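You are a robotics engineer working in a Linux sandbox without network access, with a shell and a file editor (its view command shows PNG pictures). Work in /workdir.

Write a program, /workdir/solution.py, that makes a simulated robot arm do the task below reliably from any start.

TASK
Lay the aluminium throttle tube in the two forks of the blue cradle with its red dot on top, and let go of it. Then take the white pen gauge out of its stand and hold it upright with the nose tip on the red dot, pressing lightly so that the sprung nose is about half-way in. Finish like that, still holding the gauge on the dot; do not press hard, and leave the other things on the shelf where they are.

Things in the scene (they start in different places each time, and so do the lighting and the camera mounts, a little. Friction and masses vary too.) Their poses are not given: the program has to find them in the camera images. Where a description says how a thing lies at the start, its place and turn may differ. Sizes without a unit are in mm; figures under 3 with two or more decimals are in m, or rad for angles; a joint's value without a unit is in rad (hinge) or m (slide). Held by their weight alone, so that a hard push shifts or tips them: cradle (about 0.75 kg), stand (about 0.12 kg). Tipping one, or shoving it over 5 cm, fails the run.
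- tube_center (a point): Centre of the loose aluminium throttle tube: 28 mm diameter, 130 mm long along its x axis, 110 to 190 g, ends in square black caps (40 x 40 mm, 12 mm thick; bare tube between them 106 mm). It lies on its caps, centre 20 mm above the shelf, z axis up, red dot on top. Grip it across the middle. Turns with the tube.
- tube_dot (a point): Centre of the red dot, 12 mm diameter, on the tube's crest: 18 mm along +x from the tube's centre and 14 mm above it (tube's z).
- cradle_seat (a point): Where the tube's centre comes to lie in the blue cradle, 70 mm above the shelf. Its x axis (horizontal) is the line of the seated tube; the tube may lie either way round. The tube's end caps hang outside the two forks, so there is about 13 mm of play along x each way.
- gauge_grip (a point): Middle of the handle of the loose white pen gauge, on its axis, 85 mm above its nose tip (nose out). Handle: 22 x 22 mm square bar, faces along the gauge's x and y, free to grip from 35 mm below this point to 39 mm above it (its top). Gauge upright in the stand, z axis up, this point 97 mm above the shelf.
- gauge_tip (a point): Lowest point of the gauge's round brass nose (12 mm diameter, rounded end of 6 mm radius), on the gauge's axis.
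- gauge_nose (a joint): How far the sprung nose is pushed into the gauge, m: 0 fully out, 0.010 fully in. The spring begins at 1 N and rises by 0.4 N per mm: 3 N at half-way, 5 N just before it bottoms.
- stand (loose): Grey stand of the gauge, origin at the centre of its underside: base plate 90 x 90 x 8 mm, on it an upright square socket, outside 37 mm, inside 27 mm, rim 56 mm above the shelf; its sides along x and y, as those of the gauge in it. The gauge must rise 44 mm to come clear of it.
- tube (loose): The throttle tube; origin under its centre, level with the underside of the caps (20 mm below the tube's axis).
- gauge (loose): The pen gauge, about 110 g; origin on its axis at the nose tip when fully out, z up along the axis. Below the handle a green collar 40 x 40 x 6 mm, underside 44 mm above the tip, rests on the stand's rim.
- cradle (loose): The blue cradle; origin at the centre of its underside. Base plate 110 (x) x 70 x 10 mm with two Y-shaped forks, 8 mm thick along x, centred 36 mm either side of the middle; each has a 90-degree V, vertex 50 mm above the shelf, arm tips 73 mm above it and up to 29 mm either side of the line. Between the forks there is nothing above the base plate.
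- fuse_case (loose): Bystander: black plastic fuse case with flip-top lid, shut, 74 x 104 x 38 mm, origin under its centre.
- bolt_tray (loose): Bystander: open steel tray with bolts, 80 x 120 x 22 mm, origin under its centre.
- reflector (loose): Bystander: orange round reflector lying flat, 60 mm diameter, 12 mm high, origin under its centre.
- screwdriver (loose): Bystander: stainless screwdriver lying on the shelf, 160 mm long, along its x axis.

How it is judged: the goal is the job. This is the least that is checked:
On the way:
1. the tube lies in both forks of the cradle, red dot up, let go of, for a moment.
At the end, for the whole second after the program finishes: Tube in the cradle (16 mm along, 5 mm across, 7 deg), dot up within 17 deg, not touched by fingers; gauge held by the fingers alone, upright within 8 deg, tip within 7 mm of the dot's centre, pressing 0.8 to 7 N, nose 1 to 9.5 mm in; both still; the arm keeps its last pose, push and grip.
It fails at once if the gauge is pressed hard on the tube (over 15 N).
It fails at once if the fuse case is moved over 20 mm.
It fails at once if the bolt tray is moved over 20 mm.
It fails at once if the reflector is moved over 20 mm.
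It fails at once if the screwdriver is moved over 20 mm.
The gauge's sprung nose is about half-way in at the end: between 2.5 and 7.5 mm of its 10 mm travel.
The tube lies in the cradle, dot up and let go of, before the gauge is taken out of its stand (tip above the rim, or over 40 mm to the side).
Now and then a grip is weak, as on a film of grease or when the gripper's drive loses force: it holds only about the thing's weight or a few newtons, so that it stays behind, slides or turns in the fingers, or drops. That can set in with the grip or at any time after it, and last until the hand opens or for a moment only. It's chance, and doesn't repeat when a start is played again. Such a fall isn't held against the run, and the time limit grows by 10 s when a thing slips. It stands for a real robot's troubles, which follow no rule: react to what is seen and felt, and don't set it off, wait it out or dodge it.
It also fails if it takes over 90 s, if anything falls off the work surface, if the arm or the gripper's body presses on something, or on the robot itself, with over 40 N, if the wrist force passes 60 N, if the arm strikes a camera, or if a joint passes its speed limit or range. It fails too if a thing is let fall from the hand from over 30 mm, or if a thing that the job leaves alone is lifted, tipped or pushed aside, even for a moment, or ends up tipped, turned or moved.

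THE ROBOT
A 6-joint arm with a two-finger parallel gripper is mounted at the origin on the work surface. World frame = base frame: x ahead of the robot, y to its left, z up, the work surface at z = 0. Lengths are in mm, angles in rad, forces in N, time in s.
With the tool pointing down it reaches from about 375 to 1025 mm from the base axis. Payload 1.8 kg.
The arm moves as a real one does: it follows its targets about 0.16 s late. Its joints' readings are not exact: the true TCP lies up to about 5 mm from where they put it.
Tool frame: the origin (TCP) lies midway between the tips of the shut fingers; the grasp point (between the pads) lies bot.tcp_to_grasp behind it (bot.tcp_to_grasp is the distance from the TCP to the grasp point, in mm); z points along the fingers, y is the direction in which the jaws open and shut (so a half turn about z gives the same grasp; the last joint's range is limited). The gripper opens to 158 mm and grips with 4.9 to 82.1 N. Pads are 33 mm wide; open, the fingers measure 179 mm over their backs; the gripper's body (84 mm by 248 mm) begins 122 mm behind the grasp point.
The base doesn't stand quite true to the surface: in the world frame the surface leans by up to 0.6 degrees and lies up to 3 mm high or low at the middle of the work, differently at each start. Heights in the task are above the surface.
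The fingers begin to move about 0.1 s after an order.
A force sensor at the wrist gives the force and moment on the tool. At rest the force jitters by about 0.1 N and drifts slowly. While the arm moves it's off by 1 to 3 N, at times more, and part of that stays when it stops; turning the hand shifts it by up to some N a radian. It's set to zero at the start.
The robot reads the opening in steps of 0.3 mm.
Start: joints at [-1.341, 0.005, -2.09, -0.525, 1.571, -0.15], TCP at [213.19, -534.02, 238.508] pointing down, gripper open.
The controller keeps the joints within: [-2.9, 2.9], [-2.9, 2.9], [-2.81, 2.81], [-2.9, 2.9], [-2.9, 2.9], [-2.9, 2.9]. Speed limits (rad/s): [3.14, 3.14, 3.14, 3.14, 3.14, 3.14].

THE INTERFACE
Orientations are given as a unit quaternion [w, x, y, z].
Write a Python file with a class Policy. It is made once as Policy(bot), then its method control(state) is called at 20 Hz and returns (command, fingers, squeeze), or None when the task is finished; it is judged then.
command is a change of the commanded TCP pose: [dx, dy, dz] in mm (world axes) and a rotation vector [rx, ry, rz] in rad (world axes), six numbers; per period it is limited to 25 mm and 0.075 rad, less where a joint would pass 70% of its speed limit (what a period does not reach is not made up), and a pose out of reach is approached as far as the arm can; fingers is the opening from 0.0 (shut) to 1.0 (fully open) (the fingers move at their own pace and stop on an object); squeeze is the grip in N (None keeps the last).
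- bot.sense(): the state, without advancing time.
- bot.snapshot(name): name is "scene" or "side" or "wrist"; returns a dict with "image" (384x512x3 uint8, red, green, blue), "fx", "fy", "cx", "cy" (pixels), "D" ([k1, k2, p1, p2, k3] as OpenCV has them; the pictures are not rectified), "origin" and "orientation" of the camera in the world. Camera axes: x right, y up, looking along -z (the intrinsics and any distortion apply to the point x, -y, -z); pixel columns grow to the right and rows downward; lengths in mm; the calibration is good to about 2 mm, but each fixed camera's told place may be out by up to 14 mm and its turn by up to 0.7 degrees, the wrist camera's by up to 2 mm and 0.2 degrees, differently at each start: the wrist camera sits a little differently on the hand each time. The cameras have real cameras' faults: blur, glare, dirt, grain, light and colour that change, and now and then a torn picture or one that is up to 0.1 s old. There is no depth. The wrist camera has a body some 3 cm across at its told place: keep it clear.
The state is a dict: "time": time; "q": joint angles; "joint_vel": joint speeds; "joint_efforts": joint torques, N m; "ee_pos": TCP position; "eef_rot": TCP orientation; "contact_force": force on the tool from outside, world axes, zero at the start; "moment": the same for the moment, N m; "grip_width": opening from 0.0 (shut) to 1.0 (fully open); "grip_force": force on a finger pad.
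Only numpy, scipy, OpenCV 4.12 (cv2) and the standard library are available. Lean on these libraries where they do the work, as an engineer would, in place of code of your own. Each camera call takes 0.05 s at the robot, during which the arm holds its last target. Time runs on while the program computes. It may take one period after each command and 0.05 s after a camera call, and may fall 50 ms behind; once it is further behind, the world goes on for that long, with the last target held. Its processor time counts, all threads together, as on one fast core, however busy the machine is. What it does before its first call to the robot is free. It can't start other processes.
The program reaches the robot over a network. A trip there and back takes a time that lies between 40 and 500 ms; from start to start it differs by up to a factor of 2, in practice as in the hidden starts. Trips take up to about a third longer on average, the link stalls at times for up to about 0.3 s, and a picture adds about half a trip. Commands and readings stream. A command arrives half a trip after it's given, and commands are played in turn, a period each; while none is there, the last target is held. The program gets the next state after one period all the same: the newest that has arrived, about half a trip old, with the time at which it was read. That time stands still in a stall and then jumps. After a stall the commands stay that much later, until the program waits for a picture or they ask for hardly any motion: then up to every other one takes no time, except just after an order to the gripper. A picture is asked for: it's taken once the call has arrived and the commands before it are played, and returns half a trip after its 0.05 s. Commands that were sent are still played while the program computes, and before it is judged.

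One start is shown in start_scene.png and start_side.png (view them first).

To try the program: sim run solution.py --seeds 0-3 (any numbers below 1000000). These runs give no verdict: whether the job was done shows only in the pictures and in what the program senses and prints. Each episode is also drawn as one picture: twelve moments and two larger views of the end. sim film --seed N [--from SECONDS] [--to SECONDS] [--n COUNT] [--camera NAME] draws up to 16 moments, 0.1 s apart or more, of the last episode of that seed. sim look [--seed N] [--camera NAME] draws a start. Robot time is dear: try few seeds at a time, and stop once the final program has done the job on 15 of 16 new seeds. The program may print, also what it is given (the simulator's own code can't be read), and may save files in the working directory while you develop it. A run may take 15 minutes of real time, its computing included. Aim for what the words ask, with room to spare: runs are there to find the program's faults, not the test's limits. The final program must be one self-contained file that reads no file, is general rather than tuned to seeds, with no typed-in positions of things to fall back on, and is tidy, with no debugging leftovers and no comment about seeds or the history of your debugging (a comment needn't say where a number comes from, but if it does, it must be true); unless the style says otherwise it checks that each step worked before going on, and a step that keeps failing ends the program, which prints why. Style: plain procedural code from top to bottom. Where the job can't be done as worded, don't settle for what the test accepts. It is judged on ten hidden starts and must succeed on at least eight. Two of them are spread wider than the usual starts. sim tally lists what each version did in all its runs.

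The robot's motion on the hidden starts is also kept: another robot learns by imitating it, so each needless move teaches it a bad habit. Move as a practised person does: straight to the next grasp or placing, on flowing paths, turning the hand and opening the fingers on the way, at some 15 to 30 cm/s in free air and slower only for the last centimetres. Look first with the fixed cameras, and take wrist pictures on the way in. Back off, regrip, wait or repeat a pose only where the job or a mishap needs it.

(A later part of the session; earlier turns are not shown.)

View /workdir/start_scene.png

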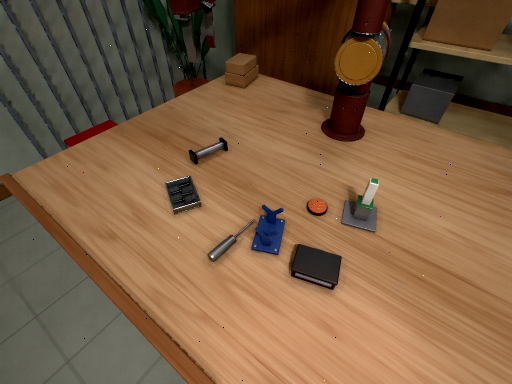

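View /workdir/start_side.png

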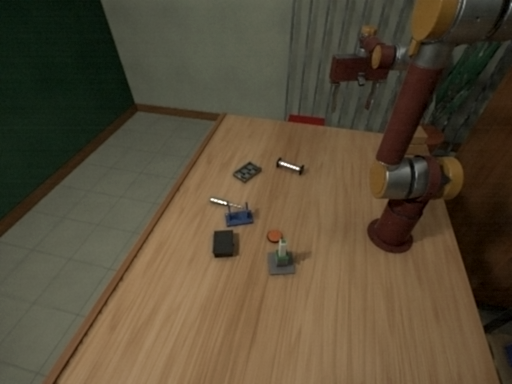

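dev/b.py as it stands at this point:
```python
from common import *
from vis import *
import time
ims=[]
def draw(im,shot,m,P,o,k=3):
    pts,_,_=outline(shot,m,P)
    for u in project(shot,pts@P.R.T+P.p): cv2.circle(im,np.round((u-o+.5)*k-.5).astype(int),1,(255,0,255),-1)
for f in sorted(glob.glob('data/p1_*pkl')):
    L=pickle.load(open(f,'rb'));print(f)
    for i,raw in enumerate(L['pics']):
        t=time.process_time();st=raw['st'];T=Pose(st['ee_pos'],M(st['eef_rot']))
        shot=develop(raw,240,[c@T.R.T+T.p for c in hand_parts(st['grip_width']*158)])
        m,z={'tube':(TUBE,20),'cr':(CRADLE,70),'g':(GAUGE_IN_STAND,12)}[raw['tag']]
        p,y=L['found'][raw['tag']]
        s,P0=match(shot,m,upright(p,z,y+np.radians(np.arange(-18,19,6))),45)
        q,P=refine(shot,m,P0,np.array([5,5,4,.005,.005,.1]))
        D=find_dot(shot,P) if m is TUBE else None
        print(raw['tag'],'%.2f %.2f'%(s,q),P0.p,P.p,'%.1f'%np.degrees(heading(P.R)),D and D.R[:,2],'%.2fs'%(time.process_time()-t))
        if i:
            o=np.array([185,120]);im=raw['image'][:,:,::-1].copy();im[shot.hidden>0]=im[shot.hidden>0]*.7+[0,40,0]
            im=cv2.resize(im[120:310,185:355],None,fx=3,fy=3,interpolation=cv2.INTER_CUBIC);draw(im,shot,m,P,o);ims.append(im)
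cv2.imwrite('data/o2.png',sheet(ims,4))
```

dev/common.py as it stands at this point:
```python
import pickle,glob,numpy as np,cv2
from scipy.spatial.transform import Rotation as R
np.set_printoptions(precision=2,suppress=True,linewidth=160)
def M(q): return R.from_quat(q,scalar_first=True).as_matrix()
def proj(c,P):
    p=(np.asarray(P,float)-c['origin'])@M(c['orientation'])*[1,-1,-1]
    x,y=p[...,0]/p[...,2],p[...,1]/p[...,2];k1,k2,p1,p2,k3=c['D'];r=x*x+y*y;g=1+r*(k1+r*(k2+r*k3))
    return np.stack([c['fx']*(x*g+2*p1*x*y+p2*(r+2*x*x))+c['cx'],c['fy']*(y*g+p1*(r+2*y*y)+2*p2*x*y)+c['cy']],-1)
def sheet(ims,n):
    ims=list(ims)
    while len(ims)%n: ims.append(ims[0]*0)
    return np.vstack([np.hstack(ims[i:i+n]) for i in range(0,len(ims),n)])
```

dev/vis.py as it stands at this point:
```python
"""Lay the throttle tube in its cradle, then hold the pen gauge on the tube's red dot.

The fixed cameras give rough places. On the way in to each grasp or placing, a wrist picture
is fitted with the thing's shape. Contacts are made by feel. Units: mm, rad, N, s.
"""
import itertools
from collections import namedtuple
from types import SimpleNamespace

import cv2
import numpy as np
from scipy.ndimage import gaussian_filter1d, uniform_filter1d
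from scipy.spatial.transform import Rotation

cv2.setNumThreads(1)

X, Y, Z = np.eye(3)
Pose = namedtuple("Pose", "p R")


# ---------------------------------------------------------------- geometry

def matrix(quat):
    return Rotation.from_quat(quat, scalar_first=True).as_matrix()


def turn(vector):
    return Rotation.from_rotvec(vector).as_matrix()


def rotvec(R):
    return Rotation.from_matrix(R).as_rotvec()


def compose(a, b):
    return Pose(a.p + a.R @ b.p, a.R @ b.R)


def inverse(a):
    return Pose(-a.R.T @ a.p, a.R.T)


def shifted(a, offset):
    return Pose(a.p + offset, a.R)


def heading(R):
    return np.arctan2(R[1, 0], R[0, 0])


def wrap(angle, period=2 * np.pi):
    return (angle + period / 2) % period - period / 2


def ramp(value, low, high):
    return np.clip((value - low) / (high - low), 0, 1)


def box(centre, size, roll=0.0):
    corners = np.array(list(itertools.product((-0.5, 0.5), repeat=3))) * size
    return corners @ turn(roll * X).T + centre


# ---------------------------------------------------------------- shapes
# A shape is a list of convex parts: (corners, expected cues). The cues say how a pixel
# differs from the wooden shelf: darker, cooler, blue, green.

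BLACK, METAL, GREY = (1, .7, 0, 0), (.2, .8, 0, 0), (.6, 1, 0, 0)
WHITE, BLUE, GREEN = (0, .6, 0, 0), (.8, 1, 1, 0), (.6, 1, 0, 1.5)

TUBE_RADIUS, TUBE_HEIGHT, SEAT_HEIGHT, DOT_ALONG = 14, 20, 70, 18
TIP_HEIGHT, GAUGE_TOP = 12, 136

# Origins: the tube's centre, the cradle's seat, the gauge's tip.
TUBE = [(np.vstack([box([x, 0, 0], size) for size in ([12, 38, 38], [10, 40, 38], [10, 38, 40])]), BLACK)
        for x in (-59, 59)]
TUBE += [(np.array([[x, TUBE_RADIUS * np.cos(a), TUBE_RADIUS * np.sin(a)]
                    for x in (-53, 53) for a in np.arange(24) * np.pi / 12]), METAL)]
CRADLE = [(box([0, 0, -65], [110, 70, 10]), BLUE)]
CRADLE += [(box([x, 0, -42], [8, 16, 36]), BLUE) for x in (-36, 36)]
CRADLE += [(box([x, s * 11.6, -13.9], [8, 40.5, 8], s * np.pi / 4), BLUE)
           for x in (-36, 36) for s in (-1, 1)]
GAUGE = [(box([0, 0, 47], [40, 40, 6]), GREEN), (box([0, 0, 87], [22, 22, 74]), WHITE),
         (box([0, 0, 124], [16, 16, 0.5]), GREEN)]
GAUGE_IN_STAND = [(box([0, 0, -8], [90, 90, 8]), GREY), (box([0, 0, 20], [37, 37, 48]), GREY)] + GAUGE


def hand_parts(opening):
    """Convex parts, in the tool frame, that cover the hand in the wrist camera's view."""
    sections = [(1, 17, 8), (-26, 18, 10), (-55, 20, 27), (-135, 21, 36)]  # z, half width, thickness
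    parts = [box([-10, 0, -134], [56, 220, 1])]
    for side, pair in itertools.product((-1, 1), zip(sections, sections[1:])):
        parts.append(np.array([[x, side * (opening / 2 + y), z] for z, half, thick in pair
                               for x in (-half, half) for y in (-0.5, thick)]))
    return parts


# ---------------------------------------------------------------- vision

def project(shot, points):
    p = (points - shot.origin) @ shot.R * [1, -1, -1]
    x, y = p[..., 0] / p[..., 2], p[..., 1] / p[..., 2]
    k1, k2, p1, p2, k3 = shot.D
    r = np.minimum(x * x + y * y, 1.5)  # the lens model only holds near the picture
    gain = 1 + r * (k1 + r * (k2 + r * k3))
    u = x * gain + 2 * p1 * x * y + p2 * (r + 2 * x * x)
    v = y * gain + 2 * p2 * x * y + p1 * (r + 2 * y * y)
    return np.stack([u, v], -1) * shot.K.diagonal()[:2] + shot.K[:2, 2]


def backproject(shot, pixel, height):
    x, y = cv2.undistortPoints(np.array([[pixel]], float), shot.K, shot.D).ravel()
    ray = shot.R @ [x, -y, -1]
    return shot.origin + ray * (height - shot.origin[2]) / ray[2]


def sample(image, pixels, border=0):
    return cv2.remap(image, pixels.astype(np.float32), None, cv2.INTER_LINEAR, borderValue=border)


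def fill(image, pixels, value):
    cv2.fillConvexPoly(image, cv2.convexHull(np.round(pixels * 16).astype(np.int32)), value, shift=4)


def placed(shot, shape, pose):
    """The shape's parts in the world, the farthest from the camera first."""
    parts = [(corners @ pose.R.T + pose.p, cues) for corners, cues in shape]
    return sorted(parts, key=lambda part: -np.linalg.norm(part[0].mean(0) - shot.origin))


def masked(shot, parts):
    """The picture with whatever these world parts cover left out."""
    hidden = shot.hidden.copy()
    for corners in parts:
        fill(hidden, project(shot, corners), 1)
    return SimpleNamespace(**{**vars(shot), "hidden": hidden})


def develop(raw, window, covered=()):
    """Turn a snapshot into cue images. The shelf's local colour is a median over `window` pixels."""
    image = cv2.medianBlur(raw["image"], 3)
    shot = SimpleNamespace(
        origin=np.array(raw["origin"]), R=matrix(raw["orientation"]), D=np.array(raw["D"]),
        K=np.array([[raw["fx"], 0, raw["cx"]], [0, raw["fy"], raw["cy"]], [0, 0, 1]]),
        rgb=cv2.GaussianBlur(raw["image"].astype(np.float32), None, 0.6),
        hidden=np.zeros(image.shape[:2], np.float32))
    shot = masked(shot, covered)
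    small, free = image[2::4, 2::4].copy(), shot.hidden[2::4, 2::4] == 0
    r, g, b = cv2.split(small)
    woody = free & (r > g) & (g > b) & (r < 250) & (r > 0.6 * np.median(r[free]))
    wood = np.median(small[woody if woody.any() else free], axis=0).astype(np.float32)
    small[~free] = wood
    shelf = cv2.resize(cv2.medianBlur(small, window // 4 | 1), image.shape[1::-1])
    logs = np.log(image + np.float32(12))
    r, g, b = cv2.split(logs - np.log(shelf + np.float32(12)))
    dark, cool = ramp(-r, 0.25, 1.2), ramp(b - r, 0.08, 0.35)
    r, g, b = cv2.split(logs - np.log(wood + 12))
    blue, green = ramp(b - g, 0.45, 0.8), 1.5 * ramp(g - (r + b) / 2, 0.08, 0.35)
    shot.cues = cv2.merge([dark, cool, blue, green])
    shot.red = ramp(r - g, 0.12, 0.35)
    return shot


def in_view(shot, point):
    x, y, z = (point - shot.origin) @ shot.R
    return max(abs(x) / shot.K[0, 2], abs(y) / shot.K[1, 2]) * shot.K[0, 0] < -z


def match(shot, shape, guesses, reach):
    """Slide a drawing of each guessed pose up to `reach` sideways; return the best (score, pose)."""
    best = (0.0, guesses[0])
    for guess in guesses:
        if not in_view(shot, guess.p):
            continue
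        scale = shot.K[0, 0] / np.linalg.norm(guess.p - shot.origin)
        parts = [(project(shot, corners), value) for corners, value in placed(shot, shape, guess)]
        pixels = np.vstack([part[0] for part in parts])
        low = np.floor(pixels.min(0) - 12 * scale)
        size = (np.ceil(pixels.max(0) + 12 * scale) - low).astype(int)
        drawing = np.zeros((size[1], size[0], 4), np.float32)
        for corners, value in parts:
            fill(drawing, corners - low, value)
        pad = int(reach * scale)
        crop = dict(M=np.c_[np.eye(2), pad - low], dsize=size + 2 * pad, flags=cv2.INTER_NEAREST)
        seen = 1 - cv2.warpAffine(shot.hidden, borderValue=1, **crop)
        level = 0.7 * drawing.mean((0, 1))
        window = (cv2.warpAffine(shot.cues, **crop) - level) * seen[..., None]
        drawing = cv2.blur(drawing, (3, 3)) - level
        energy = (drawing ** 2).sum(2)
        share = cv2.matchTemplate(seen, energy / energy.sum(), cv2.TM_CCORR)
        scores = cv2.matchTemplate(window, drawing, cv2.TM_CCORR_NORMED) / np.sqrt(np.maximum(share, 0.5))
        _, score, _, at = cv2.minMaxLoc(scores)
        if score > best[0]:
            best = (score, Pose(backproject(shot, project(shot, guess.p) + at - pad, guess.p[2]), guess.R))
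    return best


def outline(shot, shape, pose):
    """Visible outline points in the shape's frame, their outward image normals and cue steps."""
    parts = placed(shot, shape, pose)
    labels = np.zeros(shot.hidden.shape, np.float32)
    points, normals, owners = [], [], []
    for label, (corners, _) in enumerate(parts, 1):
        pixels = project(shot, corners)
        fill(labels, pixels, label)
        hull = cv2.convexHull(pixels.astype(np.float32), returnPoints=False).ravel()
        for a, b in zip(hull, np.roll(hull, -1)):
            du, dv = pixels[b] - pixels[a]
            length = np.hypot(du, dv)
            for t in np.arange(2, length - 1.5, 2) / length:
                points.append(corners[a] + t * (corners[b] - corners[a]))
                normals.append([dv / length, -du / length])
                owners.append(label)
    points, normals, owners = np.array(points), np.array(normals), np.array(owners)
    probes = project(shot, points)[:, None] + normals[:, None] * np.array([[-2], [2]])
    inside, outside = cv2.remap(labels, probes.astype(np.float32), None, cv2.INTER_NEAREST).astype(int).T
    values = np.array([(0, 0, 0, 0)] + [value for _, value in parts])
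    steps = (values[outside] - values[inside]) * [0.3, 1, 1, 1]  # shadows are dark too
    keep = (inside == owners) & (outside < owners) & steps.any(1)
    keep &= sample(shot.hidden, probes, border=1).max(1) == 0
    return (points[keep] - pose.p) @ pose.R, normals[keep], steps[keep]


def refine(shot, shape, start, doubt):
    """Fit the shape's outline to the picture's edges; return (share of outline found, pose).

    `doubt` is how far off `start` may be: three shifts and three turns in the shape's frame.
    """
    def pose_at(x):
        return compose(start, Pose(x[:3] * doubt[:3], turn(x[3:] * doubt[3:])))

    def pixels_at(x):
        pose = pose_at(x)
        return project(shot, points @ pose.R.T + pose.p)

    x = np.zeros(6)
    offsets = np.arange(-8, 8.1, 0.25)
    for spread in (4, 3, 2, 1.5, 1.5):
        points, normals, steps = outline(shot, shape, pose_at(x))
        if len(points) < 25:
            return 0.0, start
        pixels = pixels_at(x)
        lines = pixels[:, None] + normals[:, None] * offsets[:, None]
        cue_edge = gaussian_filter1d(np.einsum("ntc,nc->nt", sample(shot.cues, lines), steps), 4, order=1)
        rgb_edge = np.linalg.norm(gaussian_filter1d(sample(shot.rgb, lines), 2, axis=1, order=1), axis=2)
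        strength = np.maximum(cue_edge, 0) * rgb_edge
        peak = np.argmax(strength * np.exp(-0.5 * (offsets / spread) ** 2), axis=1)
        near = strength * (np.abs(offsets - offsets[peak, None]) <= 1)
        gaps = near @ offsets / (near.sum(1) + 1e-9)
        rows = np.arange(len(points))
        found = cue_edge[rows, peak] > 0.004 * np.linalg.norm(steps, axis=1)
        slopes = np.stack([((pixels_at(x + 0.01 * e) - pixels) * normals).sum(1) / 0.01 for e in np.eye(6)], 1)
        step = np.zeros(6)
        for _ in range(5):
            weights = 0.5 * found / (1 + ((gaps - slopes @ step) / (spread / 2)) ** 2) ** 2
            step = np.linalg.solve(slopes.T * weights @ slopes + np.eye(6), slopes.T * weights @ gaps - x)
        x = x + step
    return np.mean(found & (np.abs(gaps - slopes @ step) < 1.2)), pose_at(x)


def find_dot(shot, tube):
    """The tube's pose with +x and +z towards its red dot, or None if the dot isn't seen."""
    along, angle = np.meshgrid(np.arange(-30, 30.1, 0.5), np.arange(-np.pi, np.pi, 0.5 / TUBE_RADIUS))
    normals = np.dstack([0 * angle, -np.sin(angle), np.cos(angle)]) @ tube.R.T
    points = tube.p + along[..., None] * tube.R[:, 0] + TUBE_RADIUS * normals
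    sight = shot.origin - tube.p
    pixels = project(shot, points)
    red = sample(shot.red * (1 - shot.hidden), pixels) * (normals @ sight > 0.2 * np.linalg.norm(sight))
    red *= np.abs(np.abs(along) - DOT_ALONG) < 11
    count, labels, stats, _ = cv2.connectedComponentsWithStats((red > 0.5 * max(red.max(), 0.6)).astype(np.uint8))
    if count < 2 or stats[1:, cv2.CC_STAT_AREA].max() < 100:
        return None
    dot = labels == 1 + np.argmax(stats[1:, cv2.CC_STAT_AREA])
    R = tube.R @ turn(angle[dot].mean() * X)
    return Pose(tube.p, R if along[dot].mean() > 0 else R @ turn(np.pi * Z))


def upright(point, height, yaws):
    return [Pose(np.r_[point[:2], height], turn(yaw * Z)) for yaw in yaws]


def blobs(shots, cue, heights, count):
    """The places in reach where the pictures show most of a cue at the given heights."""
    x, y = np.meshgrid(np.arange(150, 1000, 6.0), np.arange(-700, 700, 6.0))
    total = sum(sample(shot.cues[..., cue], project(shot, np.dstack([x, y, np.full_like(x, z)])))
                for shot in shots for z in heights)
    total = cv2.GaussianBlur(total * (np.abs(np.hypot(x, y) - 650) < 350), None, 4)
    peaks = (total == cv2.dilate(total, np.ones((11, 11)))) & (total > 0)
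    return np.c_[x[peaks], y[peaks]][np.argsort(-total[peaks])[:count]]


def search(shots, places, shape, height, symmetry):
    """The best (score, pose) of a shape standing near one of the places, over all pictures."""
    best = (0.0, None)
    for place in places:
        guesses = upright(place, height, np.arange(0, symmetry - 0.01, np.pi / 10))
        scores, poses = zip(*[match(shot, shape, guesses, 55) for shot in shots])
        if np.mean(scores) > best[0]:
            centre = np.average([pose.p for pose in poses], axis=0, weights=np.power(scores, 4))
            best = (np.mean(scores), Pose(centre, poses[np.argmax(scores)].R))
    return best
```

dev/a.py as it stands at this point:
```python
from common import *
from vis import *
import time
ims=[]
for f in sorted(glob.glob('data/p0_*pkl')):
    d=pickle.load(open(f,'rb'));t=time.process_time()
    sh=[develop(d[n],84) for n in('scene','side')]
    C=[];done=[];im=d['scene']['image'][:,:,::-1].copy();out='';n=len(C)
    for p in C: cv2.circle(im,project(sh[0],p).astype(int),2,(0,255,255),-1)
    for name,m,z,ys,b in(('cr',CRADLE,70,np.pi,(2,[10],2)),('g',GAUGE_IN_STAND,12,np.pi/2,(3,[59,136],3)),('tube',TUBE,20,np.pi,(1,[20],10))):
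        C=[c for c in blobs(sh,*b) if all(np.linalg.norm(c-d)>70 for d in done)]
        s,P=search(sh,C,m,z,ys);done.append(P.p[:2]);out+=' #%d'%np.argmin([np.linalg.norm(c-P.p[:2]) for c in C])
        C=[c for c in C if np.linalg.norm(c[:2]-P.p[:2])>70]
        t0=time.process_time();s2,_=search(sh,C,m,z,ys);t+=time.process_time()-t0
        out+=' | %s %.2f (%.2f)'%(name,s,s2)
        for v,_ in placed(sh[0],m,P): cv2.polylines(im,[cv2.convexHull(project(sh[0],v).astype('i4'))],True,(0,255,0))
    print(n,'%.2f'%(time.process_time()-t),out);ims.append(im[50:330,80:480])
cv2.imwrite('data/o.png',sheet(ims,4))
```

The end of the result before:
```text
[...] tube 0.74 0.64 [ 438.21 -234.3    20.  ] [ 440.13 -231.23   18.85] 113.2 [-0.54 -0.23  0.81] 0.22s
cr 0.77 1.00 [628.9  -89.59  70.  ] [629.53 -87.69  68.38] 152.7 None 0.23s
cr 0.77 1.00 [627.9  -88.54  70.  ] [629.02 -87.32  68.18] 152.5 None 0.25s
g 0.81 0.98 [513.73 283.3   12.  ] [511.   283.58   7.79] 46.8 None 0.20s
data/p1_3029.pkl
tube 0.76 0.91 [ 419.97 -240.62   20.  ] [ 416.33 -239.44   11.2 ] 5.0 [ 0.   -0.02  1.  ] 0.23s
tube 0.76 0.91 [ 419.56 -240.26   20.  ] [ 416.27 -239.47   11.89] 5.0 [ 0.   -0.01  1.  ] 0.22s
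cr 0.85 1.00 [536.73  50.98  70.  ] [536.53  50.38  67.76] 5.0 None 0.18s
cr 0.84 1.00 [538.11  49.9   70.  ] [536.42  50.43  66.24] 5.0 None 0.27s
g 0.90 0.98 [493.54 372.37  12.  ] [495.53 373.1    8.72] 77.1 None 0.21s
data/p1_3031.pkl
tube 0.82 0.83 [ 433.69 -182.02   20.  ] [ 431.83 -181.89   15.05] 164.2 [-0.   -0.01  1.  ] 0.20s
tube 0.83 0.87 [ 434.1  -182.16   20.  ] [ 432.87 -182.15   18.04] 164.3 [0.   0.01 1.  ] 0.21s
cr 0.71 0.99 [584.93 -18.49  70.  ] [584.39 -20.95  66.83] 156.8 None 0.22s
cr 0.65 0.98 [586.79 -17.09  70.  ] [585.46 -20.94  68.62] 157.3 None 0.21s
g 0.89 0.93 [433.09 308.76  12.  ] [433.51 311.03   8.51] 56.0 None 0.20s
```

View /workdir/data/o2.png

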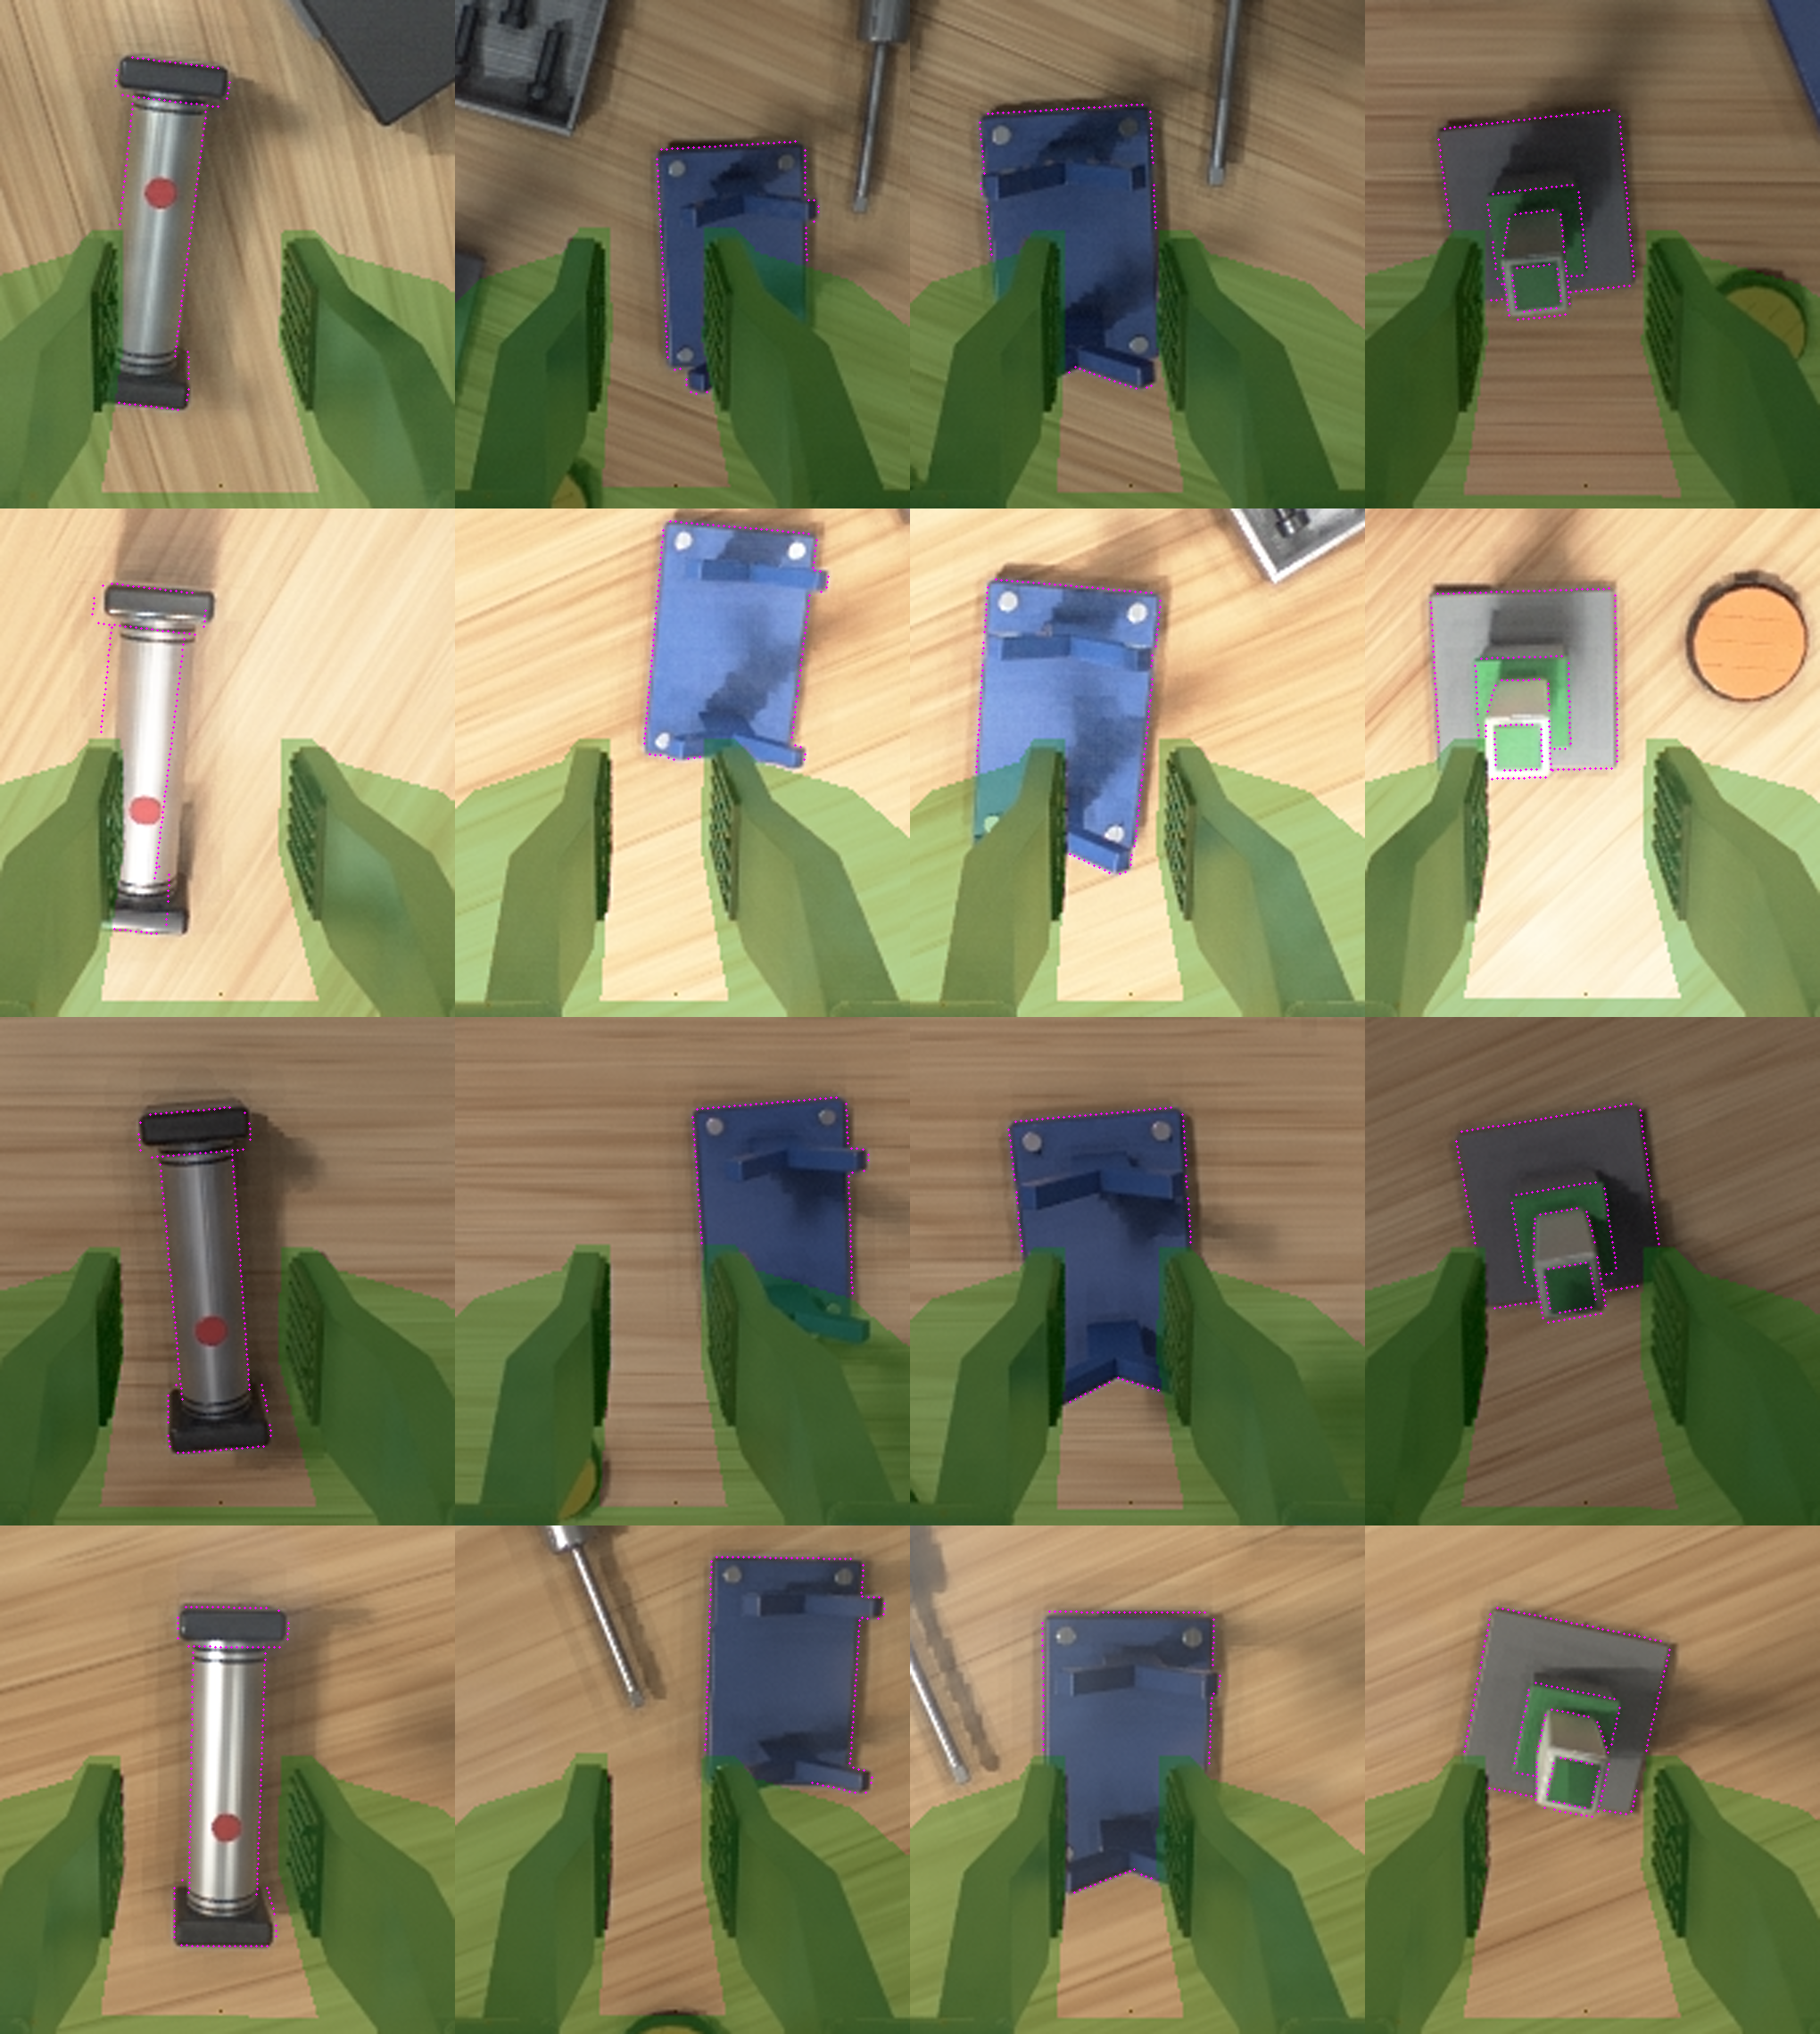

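```bash
cd /workdir; python3 - <<'E'
s=open('dev/vis.py').read()
def rep(a,b):
    global s
    assert a in s,a
    s=s.replace(a,b)
a=s.index("        crop = dict(");b=s.index("        _, score, _, at")
s=s[:a]+"""        window = cv2.warpAffine(cues, np.c_[np.eye(2), pad - low], size + 2 * pad, flags=cv2.INTER_NEAREST)
        scores = cv2.matchTemplate(window, cv2.blur(drawing, (3, 3)), cv2.TM_CCOEFF_NORMED)
"""+s[b:]
rep("    best = (0.0, guesses[0])\n","    best = (0.0, guesses[0])\n    cues = shot.cues * (1 - shot.hidden[..., None]) if shot.hidden.any() else shot.cues\n")
a=s.index("def blobs");b=s.index("def search")
s=s[:a]+'''def blobs(shots, signs, count):
    """The places in reach where the pictures best show all the signs, each a (cue, height)."""
    x, y = np.meshgrid(np.arange(150, 1000, 6.0), np.arange(-700, 700, 6.0))
    total = np.abs(np.hypot(x, y) - 650) < 350
    for cue, height in signs:
        points = np.dstack([x, y, np.full_like(x, height)])
        views = [cv2.GaussianBlur(sample(shot.cues[..., cue], project(shot, points)), None, 4) for shot in shots]
        total = total * sum(np.sqrt(view) for view in views) ** 2
    peaks = (total == cv2.dilate(total, np.ones((11, 11)))) & (total > 0)
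    return np.c_[x[peaks], y[peaks]][np.argsort(-total[peaks])[:count]]


'''+s[b:]
rep("turn(x[3:] * doubt[3:])","turn(x[3:6] * doubt[3:])")
rep("    x = np.zeros(6)\n","    x = np.zeros(7)  # in units of the doubt; the last is how far blur shifts all edges outwards\n")
rep("""        slopes = np.stack([((pixels_at(x + 0.01 * e) - pixels) * normals).sum(1) / 0.01 for e in np.eye(6)], 1)
        step = np.zeros(6)
""","""        slopes = np.stack([((pixels_at(x + 0.01 * e) - pixels) * normals).sum(1) / 0.01 for e in np.eye(7)], 1)
        slopes[:, 6] = 0.5
        gaps -= 0.5 * x[6]
        step = np.zeros(7)
""")
rep("weights @ slopes + np.eye(6)","weights @ slopes + np.eye(7)")
rep("([12, 38, 38], [10, 40, 38], [10, 38, 40])","([12, 35, 35], [8, 40, 35], [8, 35, 40])")
open('dev/vis.py','w').write(s)
s=open('dev/a.py').read()
rep("(2,[10],2)","([(2,10)],2)");rep("(3,[59,136],3)","([(3,59),(3,136),(1,8)],2)");rep("(1,[20],10)","([(1,20)],9)")
open('dev/a.py','w').write(s)
E
python3 dev/a.py; python3 dev/b.py
```

```text
0 1.12  #0 | cr 0.79 (0.60) #0 | g 0.78 (0.00) #2 | tube 0.67 (0.47)
0 1.02  #0 | cr 0.82 (0.57) #0 | g 0.78 (0.57) #2 | tube 0.65 (0.49)
0 0.83  #0 | cr 0.79 (0.35) #0 | g 0.80 (0.01) #1 | tube 0.76 (0.45)
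0 0.79  #0 | cr 0.81 (0.60) #0 | g 0.81 (0.53) #2 | tube 0.69 (0.43)
0 0.91  #0 | cr 0.78 (0.62) #0 | g 0.70 (0.52) #2 | tube 0.67 (0.48)
0 0.75  #0 | cr 0.81 (0.62) #1 | g 0.39 (0.39) #6 | tube 0.62 (0.52)
0 0.83  #0 | cr 0.76 (0.63) #1 | g 0.76 (0.26) #2 | tube 0.62 (0.50)
0 0.66  #0 | cr 0.86 (0.62) #0 | g 0.87 (0.00) #2 | tube 0.75 (0.44)
0 0.82  #0 | cr 0.79 (0.55) #1 | g 0.63 (0.24) #2 | tube 0.78 (0.45)
0 0.77  #0 | cr 0.82 (0.60) #0 | g 0.80 (0.28) #2 | tube 0.66 (0.42)
0 0.87  #0 | cr 0.82 (0.63) #1 | g 0.22 (0.19) #3 | tube 0.65 (0.46)
0 0.88  #0 | cr 0.78 (0.61) #0 | g 0.76 (0.25) #2 | tube 0.74 (0.47)
0 1.02  #0 | cr 0.69 (0.00) #0 | g 0.79 (0.32) #2 | tube 0.72 (0.50)
0 0.94  #0 | cr 0.86 (0.62) #0 | g 0.83 (0.23) #2 | tube 0.74 (0.44)
0 0.89  #0 | cr 0.79 (0.57) #0 | g 0.78 (0.55) #2 | tube 0.70 (0.42)
0 0.94  #0 | cr 0.75 (0.55) #0 | g 0.75 (0.57) #2 | tube 0.69 (0.49)
data/p1_3027.pkl
tube 0.75 0.85 [ 555.68 -303.55   20.  ] [ 554.46 -302.74   20.78] 68.0 [ 0.05 -0.02  1.  ] 0.20s
tube 0.76 0.85 [ 556.37 -303.18   20.  ] [ 554.75 -302.75   22.05] 68.1 [ 0.02 -0.01  1.  ] 0.19s
cr 0.57 0.94 [612.09  49.12  70.  ] [608.05  48.49  68.84] 25.9 None 0.19s
cr 0.71 1.00 [610.81  47.1   70.  ] [607.81  48.22  67.37] 25.9 None 0.21s
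g 0.84 0.88 [509.08 199.44  12.  ] [510.39 199.42   9.78] 7.1 None 0.18s
data/p1_3028.pkl
tube 0.67 0.77 [ 435.51 -234.39   20.  ] [ 435.   -234.72   19.11] 115.6 [-0.01 -0.01  1.  ] 0.19s
tube 0.67 0.67 [ 434.94 -234.93   20.  ] [ 434.89 -234.55   21.61] 115.6 [-0.02 -0.01  1.  ] 0.17s
cr 0.85 1.00 [628.9  -89.59  70.  ] [629.69 -87.65  69.13] 152.7 None 0.14s
cr 0.72 1.00 [629.31 -90.13  70.  ] [629.04 -87.33  68.18] 152.5 None 0.19s
g 0.80 0.98 [513.73 283.3   12.  ] [511.22 283.27   9.42] 46.9 None 0.16s
data/p1_3029.pkl
tube 0.78 0.95 [ 419.97 -240.62   20.  ] [ 417.25 -239.31   15.65] 4.9 [ 0.   -0.02  1.  ] 0.17s
tube 0.78 0.93 [ 419.56 -240.26   20.  ] [ 417.09 -239.42   15.93] 5.0 [-0.   -0.01  1.  ] 0.14s
cr 0.69 0.97 [541.13  49.05  70.  ] [536.9   50.67  68.98] 5.2 None 0.17s
cr 0.72 1.00 [539.06  49.9   70.  ] [536.79  50.5   67.63] 5.0 None 0.16s
g 0.89 0.97 [493.54 372.37  12.  ] [496.3  372.88  11.67] 77.2 None 0.15s
data/p1_3031.pkl
tube 0.83 0.88 [ 433.69 -182.02   20.  ] [ 433.01 -182.01   20.25] 164.1 [-0.   -0.01  1.  ] 0.17s
tube 0.83 0.97 [ 434.1  -182.16   20.  ] [ 434.88 -182.25   24.82] 164.2 [0.   0.01 1.  ] 0.18s
cr 0.82 0.99 [585.96 -18.87  70.  ] [584.71 -20.81  68.2 ] 156.8 None 0.13s
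cr 0.67 0.97 [587.15 -21.26  70.  ] [585.81 -21.1   69.88] 157.5 None 0.15s
g 0.88 0.95 [433.09 308.76  12.  ] [434.23 310.93  11.51] 55.8 None 0.12s
```

```bash
cd /workdir; python3 - <<'E'
s=open('dev/vis.py').read()
def rep(a,b):
    global s
    assert a in s,a
    s=s.replace(a,b)
rep("gaussian_filter1d, uniform_filter1d","convolve1d, gaussian_filter1d")
rep("""    R = tube.R @ turn(angle[dot].mean() * X)
    return Pose(tube.p, R if along[dot].mean() > 0 else R @ turn(np.pi * Z))
""","""    x, R = along[dot].mean(), tube.R @ turn(angle[dot].mean() * X)
    return Pose(tube.p + (x - np.sign(x) * DOT_ALONG) * R[:, 0], R if x > 0 else R @ turn(np.pi * Z))
""")
rep("def in_view(",'''def without_cradle(shot):
    """The picture with blue things counted as background."""
    return SimpleNamespace(**{**vars(shot), "cues": shot.cues * (1 - shot.cues[..., 2:3])})


def in_view(''')
open('dev/vis.py','w').write(s)
E
cat > dev/task.py <<'E'


def locate(shot, shape, guesses, reach, doubt):
    """The shape's pose near one of the guesses, or None if the picture doesn't bear one out."""
    score, pose = match(shot, shape, guesses, reach)
    share, pose = refine(shot, shape, pose, np.array(doubt))
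    return pose if score > 0.35 and share > 0.55 else None


def swung(pose, axis, degrees):
    """The pose turned about one of its own axes by each of the angles."""
    return [Pose(pose.p, pose.R @ turn(np.radians(angle) * axis)) for angle in degrees]


# ---------------------------------------------------------------- motion
# Steps that take time are generators: each yield is one control period.

PERIOD = 0.05
FAST, BRISK, GENTLE = 280, 170, 70   # mm/s
TURN_RATE = 1.25                     # rad/s
BLEND = np.hanning(13)[1:-1]         # smooths starts, corners and stops
FULL_OPENING, GRASP_OPENING = 158, 48
DOWN = np.diag([1.0, -1.0, -1.0])    # the hand pointing down, its x along the thing's


class Failure(Exception):
    """The job can't go on."""


class Slip(Exception):
    """The thing has left the fingers."""


def sensed_pose(arm):
    return Pose(np.array(arm.state["ee_pos"]), matrix(arm.state["eef_rot"]))


def sensed_force(arm):
    return np.array(arm.state["contact_force"])


def sensed_opening(arm):
    return arm.state["grip_width"] * FULL_OPENING


def send(arm, target):
    """Command a pose for one period. If the held thing is gone, brake and raise Slip."""
    change = np.r_[target.p - arm.target.p, rotvec(target.R @ arm.target.R.T)]
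    lost = arm.held is not None and sensed_opening(arm) < arm.held_width - 8
    if lost:
        arm.lost_at, arm.held = compose(sensed_pose(arm), arm.held), None
    for share in (0.8, 0.6, 0.4, 0.2) if lost else (1.0,):
        arm.target = Pose(arm.target.p + share * change[:3], turn(share * change[3:]) @ arm.target.R)
        yield share * change, arm.opening / FULL_OPENING, arm.squeeze
    if lost:
        raise Slip


def hold(arm, periods):
    for _ in range(periods):
        yield from send(arm, arm.target)


def trajectory(start, legs):
    """One pose per period along legs of (pose, speed), blended into one flowing motion."""
    times, knots, last = [0.0], [np.r_[start.p, 0, 0, 0]], start
    for pose, speed in legs:
        angle = np.linalg.norm(rotvec(pose.R @ last.R.T))
        times.append(times[-1] + max(np.linalg.norm(pose.p - last.p) / speed, angle / TURN_RATE, 1e-3))
        knots.append(np.r_[pose.p, rotvec(pose.R @ start.R.T)])
        last = pose
    ticks = np.arange(-4, times[-1] / PERIOD + 6) * PERIOD
    rows = np.column_stack([np.interp(ticks, times, column) for column in np.transpose(knots)])
    rows = convolve1d(rows, BLEND / BLEND.sum(), axis=0, mode="nearest")
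    return [Pose(row[:3], turn(row[3:]) @ start.R) for row in rows]


def move(arm, *legs):
    for pose in trajectory(arm.target, legs):
        yield from send(arm, pose)


def route(start, goal, obstacles, hang):
    """Legs from start to goal, round the robot's base and over the obstacles' tops.

    `hang` is how far the load reaches below the fingertips.
    """
    line = goal.p - start.p

    def nearest(point):
        return (point[:2] - start.p[:2]) @ line[:2] / max(line[:2] @ line[:2], 1.0)

    vias = []
    share = nearest(np.zeros(2))
    point = start.p + share * line
    if 0 < share < 1 and np.hypot(*point[:2]) < 390:
        vias.append((share, np.r_[point[:2] * 420 / np.hypot(*point[:2]), point[2]]))
    for top in obstacles:
        ends = [(0.0, start.p), *sorted(vias, key=lambda via: via[0]), (1.0, goal.p)]
        share = nearest(top)
        point = np.array([np.interp(share, [end[0] for end in ends], [end[1][i] for end in ends])
                          for i in range(3)])
        if 0 < share < 1 and np.linalg.norm(point[:2] - top[:2]) < 120 and point[2] < top[2] + hang + 30:
            vias.append((share, np.r_[point[:2], top[2] + hang + 45]))
    swing = rotvec(goal.R @ start.R.T)
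    return [(Pose(point, turn(share * swing) @ start.R), FAST)
            for share, point in sorted(vias, key=lambda via: via[0])] + [(goal, FAST)]


def handiest(arm, hands):
    """Of equally good hand poses, the one with least turning that leaves the last joint room."""
    def cost(hand):
        swing = rotvec(hand.R @ arm.target.R.T)
        round_base = np.arctan2(hand.p[1], hand.p[0]) - np.arctan2(arm.target.p[1], arm.target.p[0])
        joint = abs(arm.state["q"][5] + round_base - swing[2])
        return np.linalg.norm(swing) + 0.6 * joint + 10 * (joint > 2.6)
    return min(hands, key=cost)


def short_of(goal, start, distance, bearings):
    """A pose `distance` before the goal, from which the wrist camera sees past the load.

    Seen from there, the goal lies within `bearings` (degrees) to one side of the hand's x axis.
    """
    way = goal.p - start.p
    bearing = wrap(np.arctan2(way[1], way[0]) - heading(goal.R))
    bearing = np.copysign(np.clip(abs(bearing), *np.radians(bearings)), bearing)
    return shifted(goal, -distance * turn((heading(goal.R) + bearing) * Z)[:, 0])


def glance(arm):
    """Let the arm settle and take a wrist picture, with the hand masked."""
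    yield from hold(arm, 3)
    raw = arm.bot.snapshot("wrist")
    arm.state = arm.bot.sense()
    hand = sensed_pose(arm)
    # The commanded pose can't be read, so it's set right whenever it differs from the resting arm's.
    if np.linalg.norm(hand.p - arm.target.p) > 1.5 or np.linalg.norm(rotvec(hand.R @ arm.target.R.T)) > 0.005:
        arm.target = hand
    return develop(raw, 240, [corners @ hand.R.T + hand.p for corners in hand_parts(sensed_opening(arm))])


def grip(arm, thing, width):
    """Shut the fingers on a thing of known width; raise Slip if they don't find it."""
    arm.opening = 0
    for _ in range(50):
        yield from hold(arm, 1)
        if arm.state["grip_force"] > 2 and sensed_opening(arm) < width + 4 or sensed_opening(arm) < width - 8:
            break
    if abs(sensed_opening(arm) - width) > 4:
        arm.lost_at = thing
        raise Slip
    arm.held, arm.held_width = compose(inverse(arm.target), thing), width


def release(arm):
    arm.held, arm.opening = None, GRASP_OPENING
    yield from hold(arm, 4)


# ---------------------------------------------------------------- the job

SQUEEZE = 15
ON_SHELF = (5, 5, 2.5, 0.005, 0.005, 0.1)   # doubt of a thing that stands level


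def survey(arm):
    """Rough poses of the cradle, the gauge and the tube from the fixed cameras."""
    wanted = [("cradle", CRADLE, SEAT_HEIGHT, np.pi, [(2, 10)], 2),
              ("gauge", GAUGE_IN_STAND, TIP_HEIGHT, np.pi / 2, [(3, 59), (3, GAUGE_TOP), (1, 8)], 5),
              ("tube", TUBE, TUBE_HEIGHT, np.pi, [(1, TUBE_HEIGHT)], 9)]
    for _ in range(3):
        shots = [develop(arm.bot.snapshot(name), 84) for name in ("scene", "side")]
        found = {}
        for name, shape, height, symmetry, signs, count in wanted:
            places = [place for place in blobs(shots, signs, count)
                      if all(np.linalg.norm(place - other.p[:2]) > 70 for other in found.values())]
            score, pose = search(shots, places, shape, height, symmetry)
            if score < 0.52:
                break
            found[name] = pose
        else:
            return SimpleNamespace(**found)
    raise Failure(f"the fixed cameras don't show the {name}")


def tops(things):
    return [np.r_[things.gauge.p[:2], GAUGE_TOP], np.r_[things.cradle.p[:2], SEAT_HEIGHT + 20]]


def hand_on(arm, point, R, turns):
    """The handiest pose that has the pads at the point, the hand lined up with R or a like turn of it."""
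    hands = [R @ turn(2 * np.pi * k / turns * Z) @ DOWN for k in range(turns)]
    return handiest(arm, [Pose(point + arm.bot.tcp_to_grasp * hand[:, 2], hand) for hand in hands])


def level(pose):
    return Pose(pose.p, turn(heading(pose.R) * Z))


def sight_tube(arm, things):
    """Go over the tube and measure its pose."""
    hover = shifted(hand_on(arm, things.tube.p, level(things.tube).R, 2), 105 * Z)
    yield from move(arm, *route(arm.target, hover, tops(things), 0))
    for _ in range(3):
        shot = without_cradle((yield from glance(arm)))
        tube = locate(shot, TUBE, swung(things.tube, Z, range(-18, 19, 6)), 45, ON_SHELF)
        tube = tube and find_dot(shot, tube)
        if tube:
            return tube
    raise Failure("the wrist camera doesn't show the tube")


def seat_tube(arm, things):
    grasp = hand_on(arm, things.tube.p + 2 * Z, level(things.tube).R, 2)
    yield from move(arm, (shifted(grasp, 55 * Z), BRISK), (shifted(grasp, 15 * Z), BRISK), (grasp, GENTLE))
    yield from grip(arm, level(things.tube), 2 * TUBE_RADIUS)

    def hand_at(seat):
        return handiest(arm, [compose(pose, inverse(arm.held)) for pose in swung(seat, Z, (0, 180))])

    lifted = shifted(grasp, 85 * Z)
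    view = shifted(short_of(hand_at(things.cradle), grasp, 95, (60, 85)), 42 * Z)
    yield from move(arm, (lifted, BRISK), *route(lifted, view, tops(things), 12))
    for _ in range(3):
        shot = yield from glance(arm)
        hand = sensed_pose(arm)
        tube = locate(without_cradle(shot), TUBE, [compose(hand, arm.held)], 6, (3, 2, 1, 0.01, 0.01, 0.01))
        if tube:
            shot = masked(shot, [corners for corners, _ in placed(shot, TUBE, tube)])
            cradle = locate(shot, CRADLE, swung(things.cradle, Z, range(-18, 19, 6)), 45, ON_SHELF)
            if cradle:
                break
    else:
        raise Failure("the wrist camera doesn't show the cradle")
    things.cradle, arm.held = level(cradle), compose(inverse(hand), tube)
    seat, rest = hand_at(things.cradle), sensed_force(arm)
    for pose in trajectory(arm.target, [(shifted(seat, 36 * Z), FAST), (shifted(seat, 5 * Z), GENTLE), (shifted(seat, -8 * Z), 7)]):
        yield from send(arm, pose)
        if sensed_pose(arm).p[2] < seat.p[2] + 12 and sensed_force(arm)[2] - rest[2] > 3.5:
            break
    else:
        raise Failure("no seat")
    print("contact", sensed_pose(arm).p - seat.p)
    yield from hold(arm, 20)
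    things.tube = compose(sensed_pose(arm), arm.held)
    yield from release(arm)


def take_gauge(arm, things):
    hover = shifted(hand_on(arm, things.gauge.p + 73 * Z, things.gauge.R, 4), 100 * Z)
    yield from move(arm, (hover, FAST))
    for _ in range(3):
        shot = yield from glance(arm)
        gauge = locate(shot, GAUGE_IN_STAND, swung(things.gauge, Z, range(-42, 46, 8)), 45, ON_SHELF)
        if gauge:
            break
    else:
        raise Failure("the wrist camera doesn't show the gauge")
    things.gauge = level(gauge)
    grasp = hand_on(arm, gauge.p + 73 * Z, things.gauge.R, 4)
    yield from move(arm, (shifted(grasp, 85 * Z), BRISK), (shifted(grasp, 15 * Z), BRISK), (grasp, GENTLE))
    yield from grip(arm, things.gauge, 22)


def dot_of(tube):
    return tube.p + tube.R @ [DOT_ALONG, 0, TUBE_RADIUS]


def press_dot(arm, things):
    lifted = shifted(arm.target, 125 * Z)
    over = Pose(np.r_[dot_of(things.tube)[:2], lifted.p[2]], lifted.R)
    yield from move(arm, (lifted, BRISK), (short_of(over, lifted, 70, (0, 80)), FAST))
    for _ in range(3):
        shot = yield from glance(arm)
        hand = sensed_pose(arm)
        gauge = locate(shot, GAUGE, [compose(hand, arm.held)], 6, (2, 2, 1.5, 0.01, 0.01, 0.03))
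        if gauge:
            shot = without_cradle(masked(shot, [corners for corners, _ in placed(shot, GAUGE, gauge)]))
            tube = locate(shot, TUBE, [things.tube], 10, (3, 3, 1.5, 0.05, 0.005, 0.02))
            tube = tube and find_dot(shot, tube)
            if tube:
                break
    else:
        raise Failure("the wrist camera doesn't show the dot")
    arm.held = compose(inverse(hand), gauge)
    touch = compose(Pose(dot_of(tube), level(gauge).R), inverse(arm.held))
    print("touch", touch.p)
    yield from move(arm, (shifted(touch, 35 * Z), FAST), (shifted(touch, 12 * Z), GENTLE), (shifted(touch, -4 * Z), 12))
    yield from hold(arm, 25)
    yield from glance(arm)


def job(arm):
    things = survey(arm)
    arm.opening = GRASP_OPENING
    things.tube = yield from sight_tube(arm, things)
    yield from seat_tube(arm, things)
    things.tube = yield from sight_tube(arm, things)
    print("seated", compose(inverse(things.cradle), things.tube).p, np.degrees(np.arccos(things.tube.R[2, 2])))
    yield from take_gauge(arm, things)
    yield from press_dot(arm, things)


class Policy:
    def __init__(self, bot):
        self.arm = SimpleNamespace(bot=bot, state=bot.sense(), opening=FULL_OPENING, squeeze=SQUEEZE, held=None)
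        self.arm.target = sensed_pose(self.arm)
        self.steps = job(self.arm)

    def control(self, state):
        self.arm.state = state
        try:
            return next(self.steps, None)
        except (Failure, Slip) as failure:
            print("Stopped:", repr(failure))
            return None
E
cat > dev/tail.py <<'E'


import pickle, os, traceback
np.set_printoptions(precision=1, suppress=True)
LOG = {'st': [], 'pics': [], 'fits': []}
_names = {id(v): k for k, v in dict(TUBE=TUBE, CRADLE=CRADLE, GAUGE=GAUGE, STAND=GAUGE_IN_STAND).items()}
_refine, _match, _last = refine, match, [0]
def match(*a):
    r = _match(*a); _last[0] = r[0]; return r
def refine(shot, shape, start, doubt):
    r = _refine(shot, shape, start, doubt)
    LOG['fits'].append(dict(pic=len(LOG['pics']) - 1, name=_names.get(id(shape)), start=tuple(start), pose=tuple(r[1]), share=r[0], score=_last[0], hidden=shot.hidden > 0))
    return r
class Bot:
    def __init__(s, b): s.b = b; s.tcp_to_grasp = b.tcp_to_grasp; s.sense = b.sense
    def snapshot(s, n):
        r = s.b.snapshot(n); LOG['pics'].append(dict(r, name=n, st=s.b.sense())); return r
_Policy = Policy
class Policy(_Policy):
    def __init__(s, bot): super().__init__(Bot(bot))
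    def control(s, st):
        try: r = super().control(st)
        except Exception: traceback.print_exc(); print(traceback.format_exc()); r = None
        g, names = s.steps, []
        while g is not None and hasattr(g, 'gi_code'): names.append(g.gi_code.co_name); g = g.gi_yieldfrom
        LOG['st'].append(dict(st, target=tuple(s.arm.target), where='/'.join(names[1:-1]), cmd=r))
        if r is None:
            f = '/workdir/data/run_%d.pkl' % os.getpid(); print(f); pickle.dump(LOG, open(f, 'wb'))
        return r
E
cat > dev/show.py <<'E'
import sys
from common import *
from vis import *
ims=[]
for n in sys.argv[1:]:
    L=pickle.load(open('data/run_%s.pkl'%n,'rb'));print(n)
    for i,raw in enumerate(L['pics']):
        if raw['name']!='wrist': continue
        st=raw['st'];T=Pose(st['ee_pos'],M(st['eef_rot']))
        shot=develop(raw,240);im=cv2.resize(raw['image'][:,:,::-1],None,fx=2,fy=2,interpolation=cv2.INTER_CUBIC)
        print(' pic',i,'%.1f'%st['time'],'mount',T.R.T@(raw['origin']-T.p)-[78.24,-6.63,-228.07])
        for f in L['fits']:
            if f['pic']!=i: continue
            P=Pose(*f['pose']);shot.hidden=f['hidden'].astype('f4');m=dict(TUBE=TUBE,CRADLE=CRADLE,GAUGE=GAUGE,STAND=GAUGE_IN_STAND).get(f['name'],GAUGE)
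            H=compose(inverse(T),P)
            print('    %-6s %.2f %.2f'%(f['name'],f['score'],f['share']),P.p,'yaw %.1f'%np.degrees(heading(P.R)),'up',np.degrees(P.R[:2,2]),'hand',H.p)
            pts,_,_=outline(shot,m,P)
            for u in project(shot,pts@P.R.T+P.p): cv2.circle(im,np.round((u+.5)*2-.5).astype(int),1,(255,0,255),-1)
        ims.append(cv2.resize(im[140:640,230:830],None,fx=.66,fy=.66,interpolation=cv2.INTER_AREA))
cv2.imwrite('data/o.png',sheet(ims,5 if len(ims)%5==0 else 6 if len(ims)%6==0 else 5))
E
cat > dev/trace.py <<'E'
import sys
from common import *
L=pickle.load(open('data/run_%s.pkl'%sys.argv[1],'rb'))
a,b=float(sys.argv[2]),float(sys.argv[3]);k=int(sys.argv[4]) if len(sys.argv)>4 else 1
for s in L['st'][::k]:
    if a<=s['time']<=b: print('%.2f'%s['time'],s['where'][-30:],s['target'][0].round(1),s['ee_pos'].round(1),s['contact_force'].round(1),'w%.1f g%.1f'%(s['grip_width']*158,s['grip_force']))
E
cat dev/vis.py dev/task.py dev/tail.py > dev/try.py; sim run dev/try.py --seeds 0-1
```

```text
seed 0: ran (26.47 s, 0.41 s of it while the program computed)
  peaks (forces smoothed over 0.04 s; joint_speed as a share of its limit): {'wrist_N': 15.78, 'joint_speed': 0.19}
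  printed:
    contact [ 0.5 -1.7 -0.2]
    seated [-2.   2.7 -1.2] 10.868691655111846
    touch [616.1 -75.9 143.7]
    /workdir/data/run_6357.pkl
seed 1: ran (17.4 s, 0.33 s of it while the program computed)
  peaks (forces smoothed over 0.04 s; joint_speed as a share of its limit): {'wrist_N': 21.15, 'joint_speed': 0.33}
  printed:
    contact [ 2.5 -1.   5.1]
    Stopped: Failure("the wrist camera doesn't show the tube")
    /workdir/data/run_6358.pkl
seed 0 drawn, picture: /workdir/pics/film_22_0.png
seed 1 drawn, picture: /workdir/pics/film_22_1.png
2 run
```

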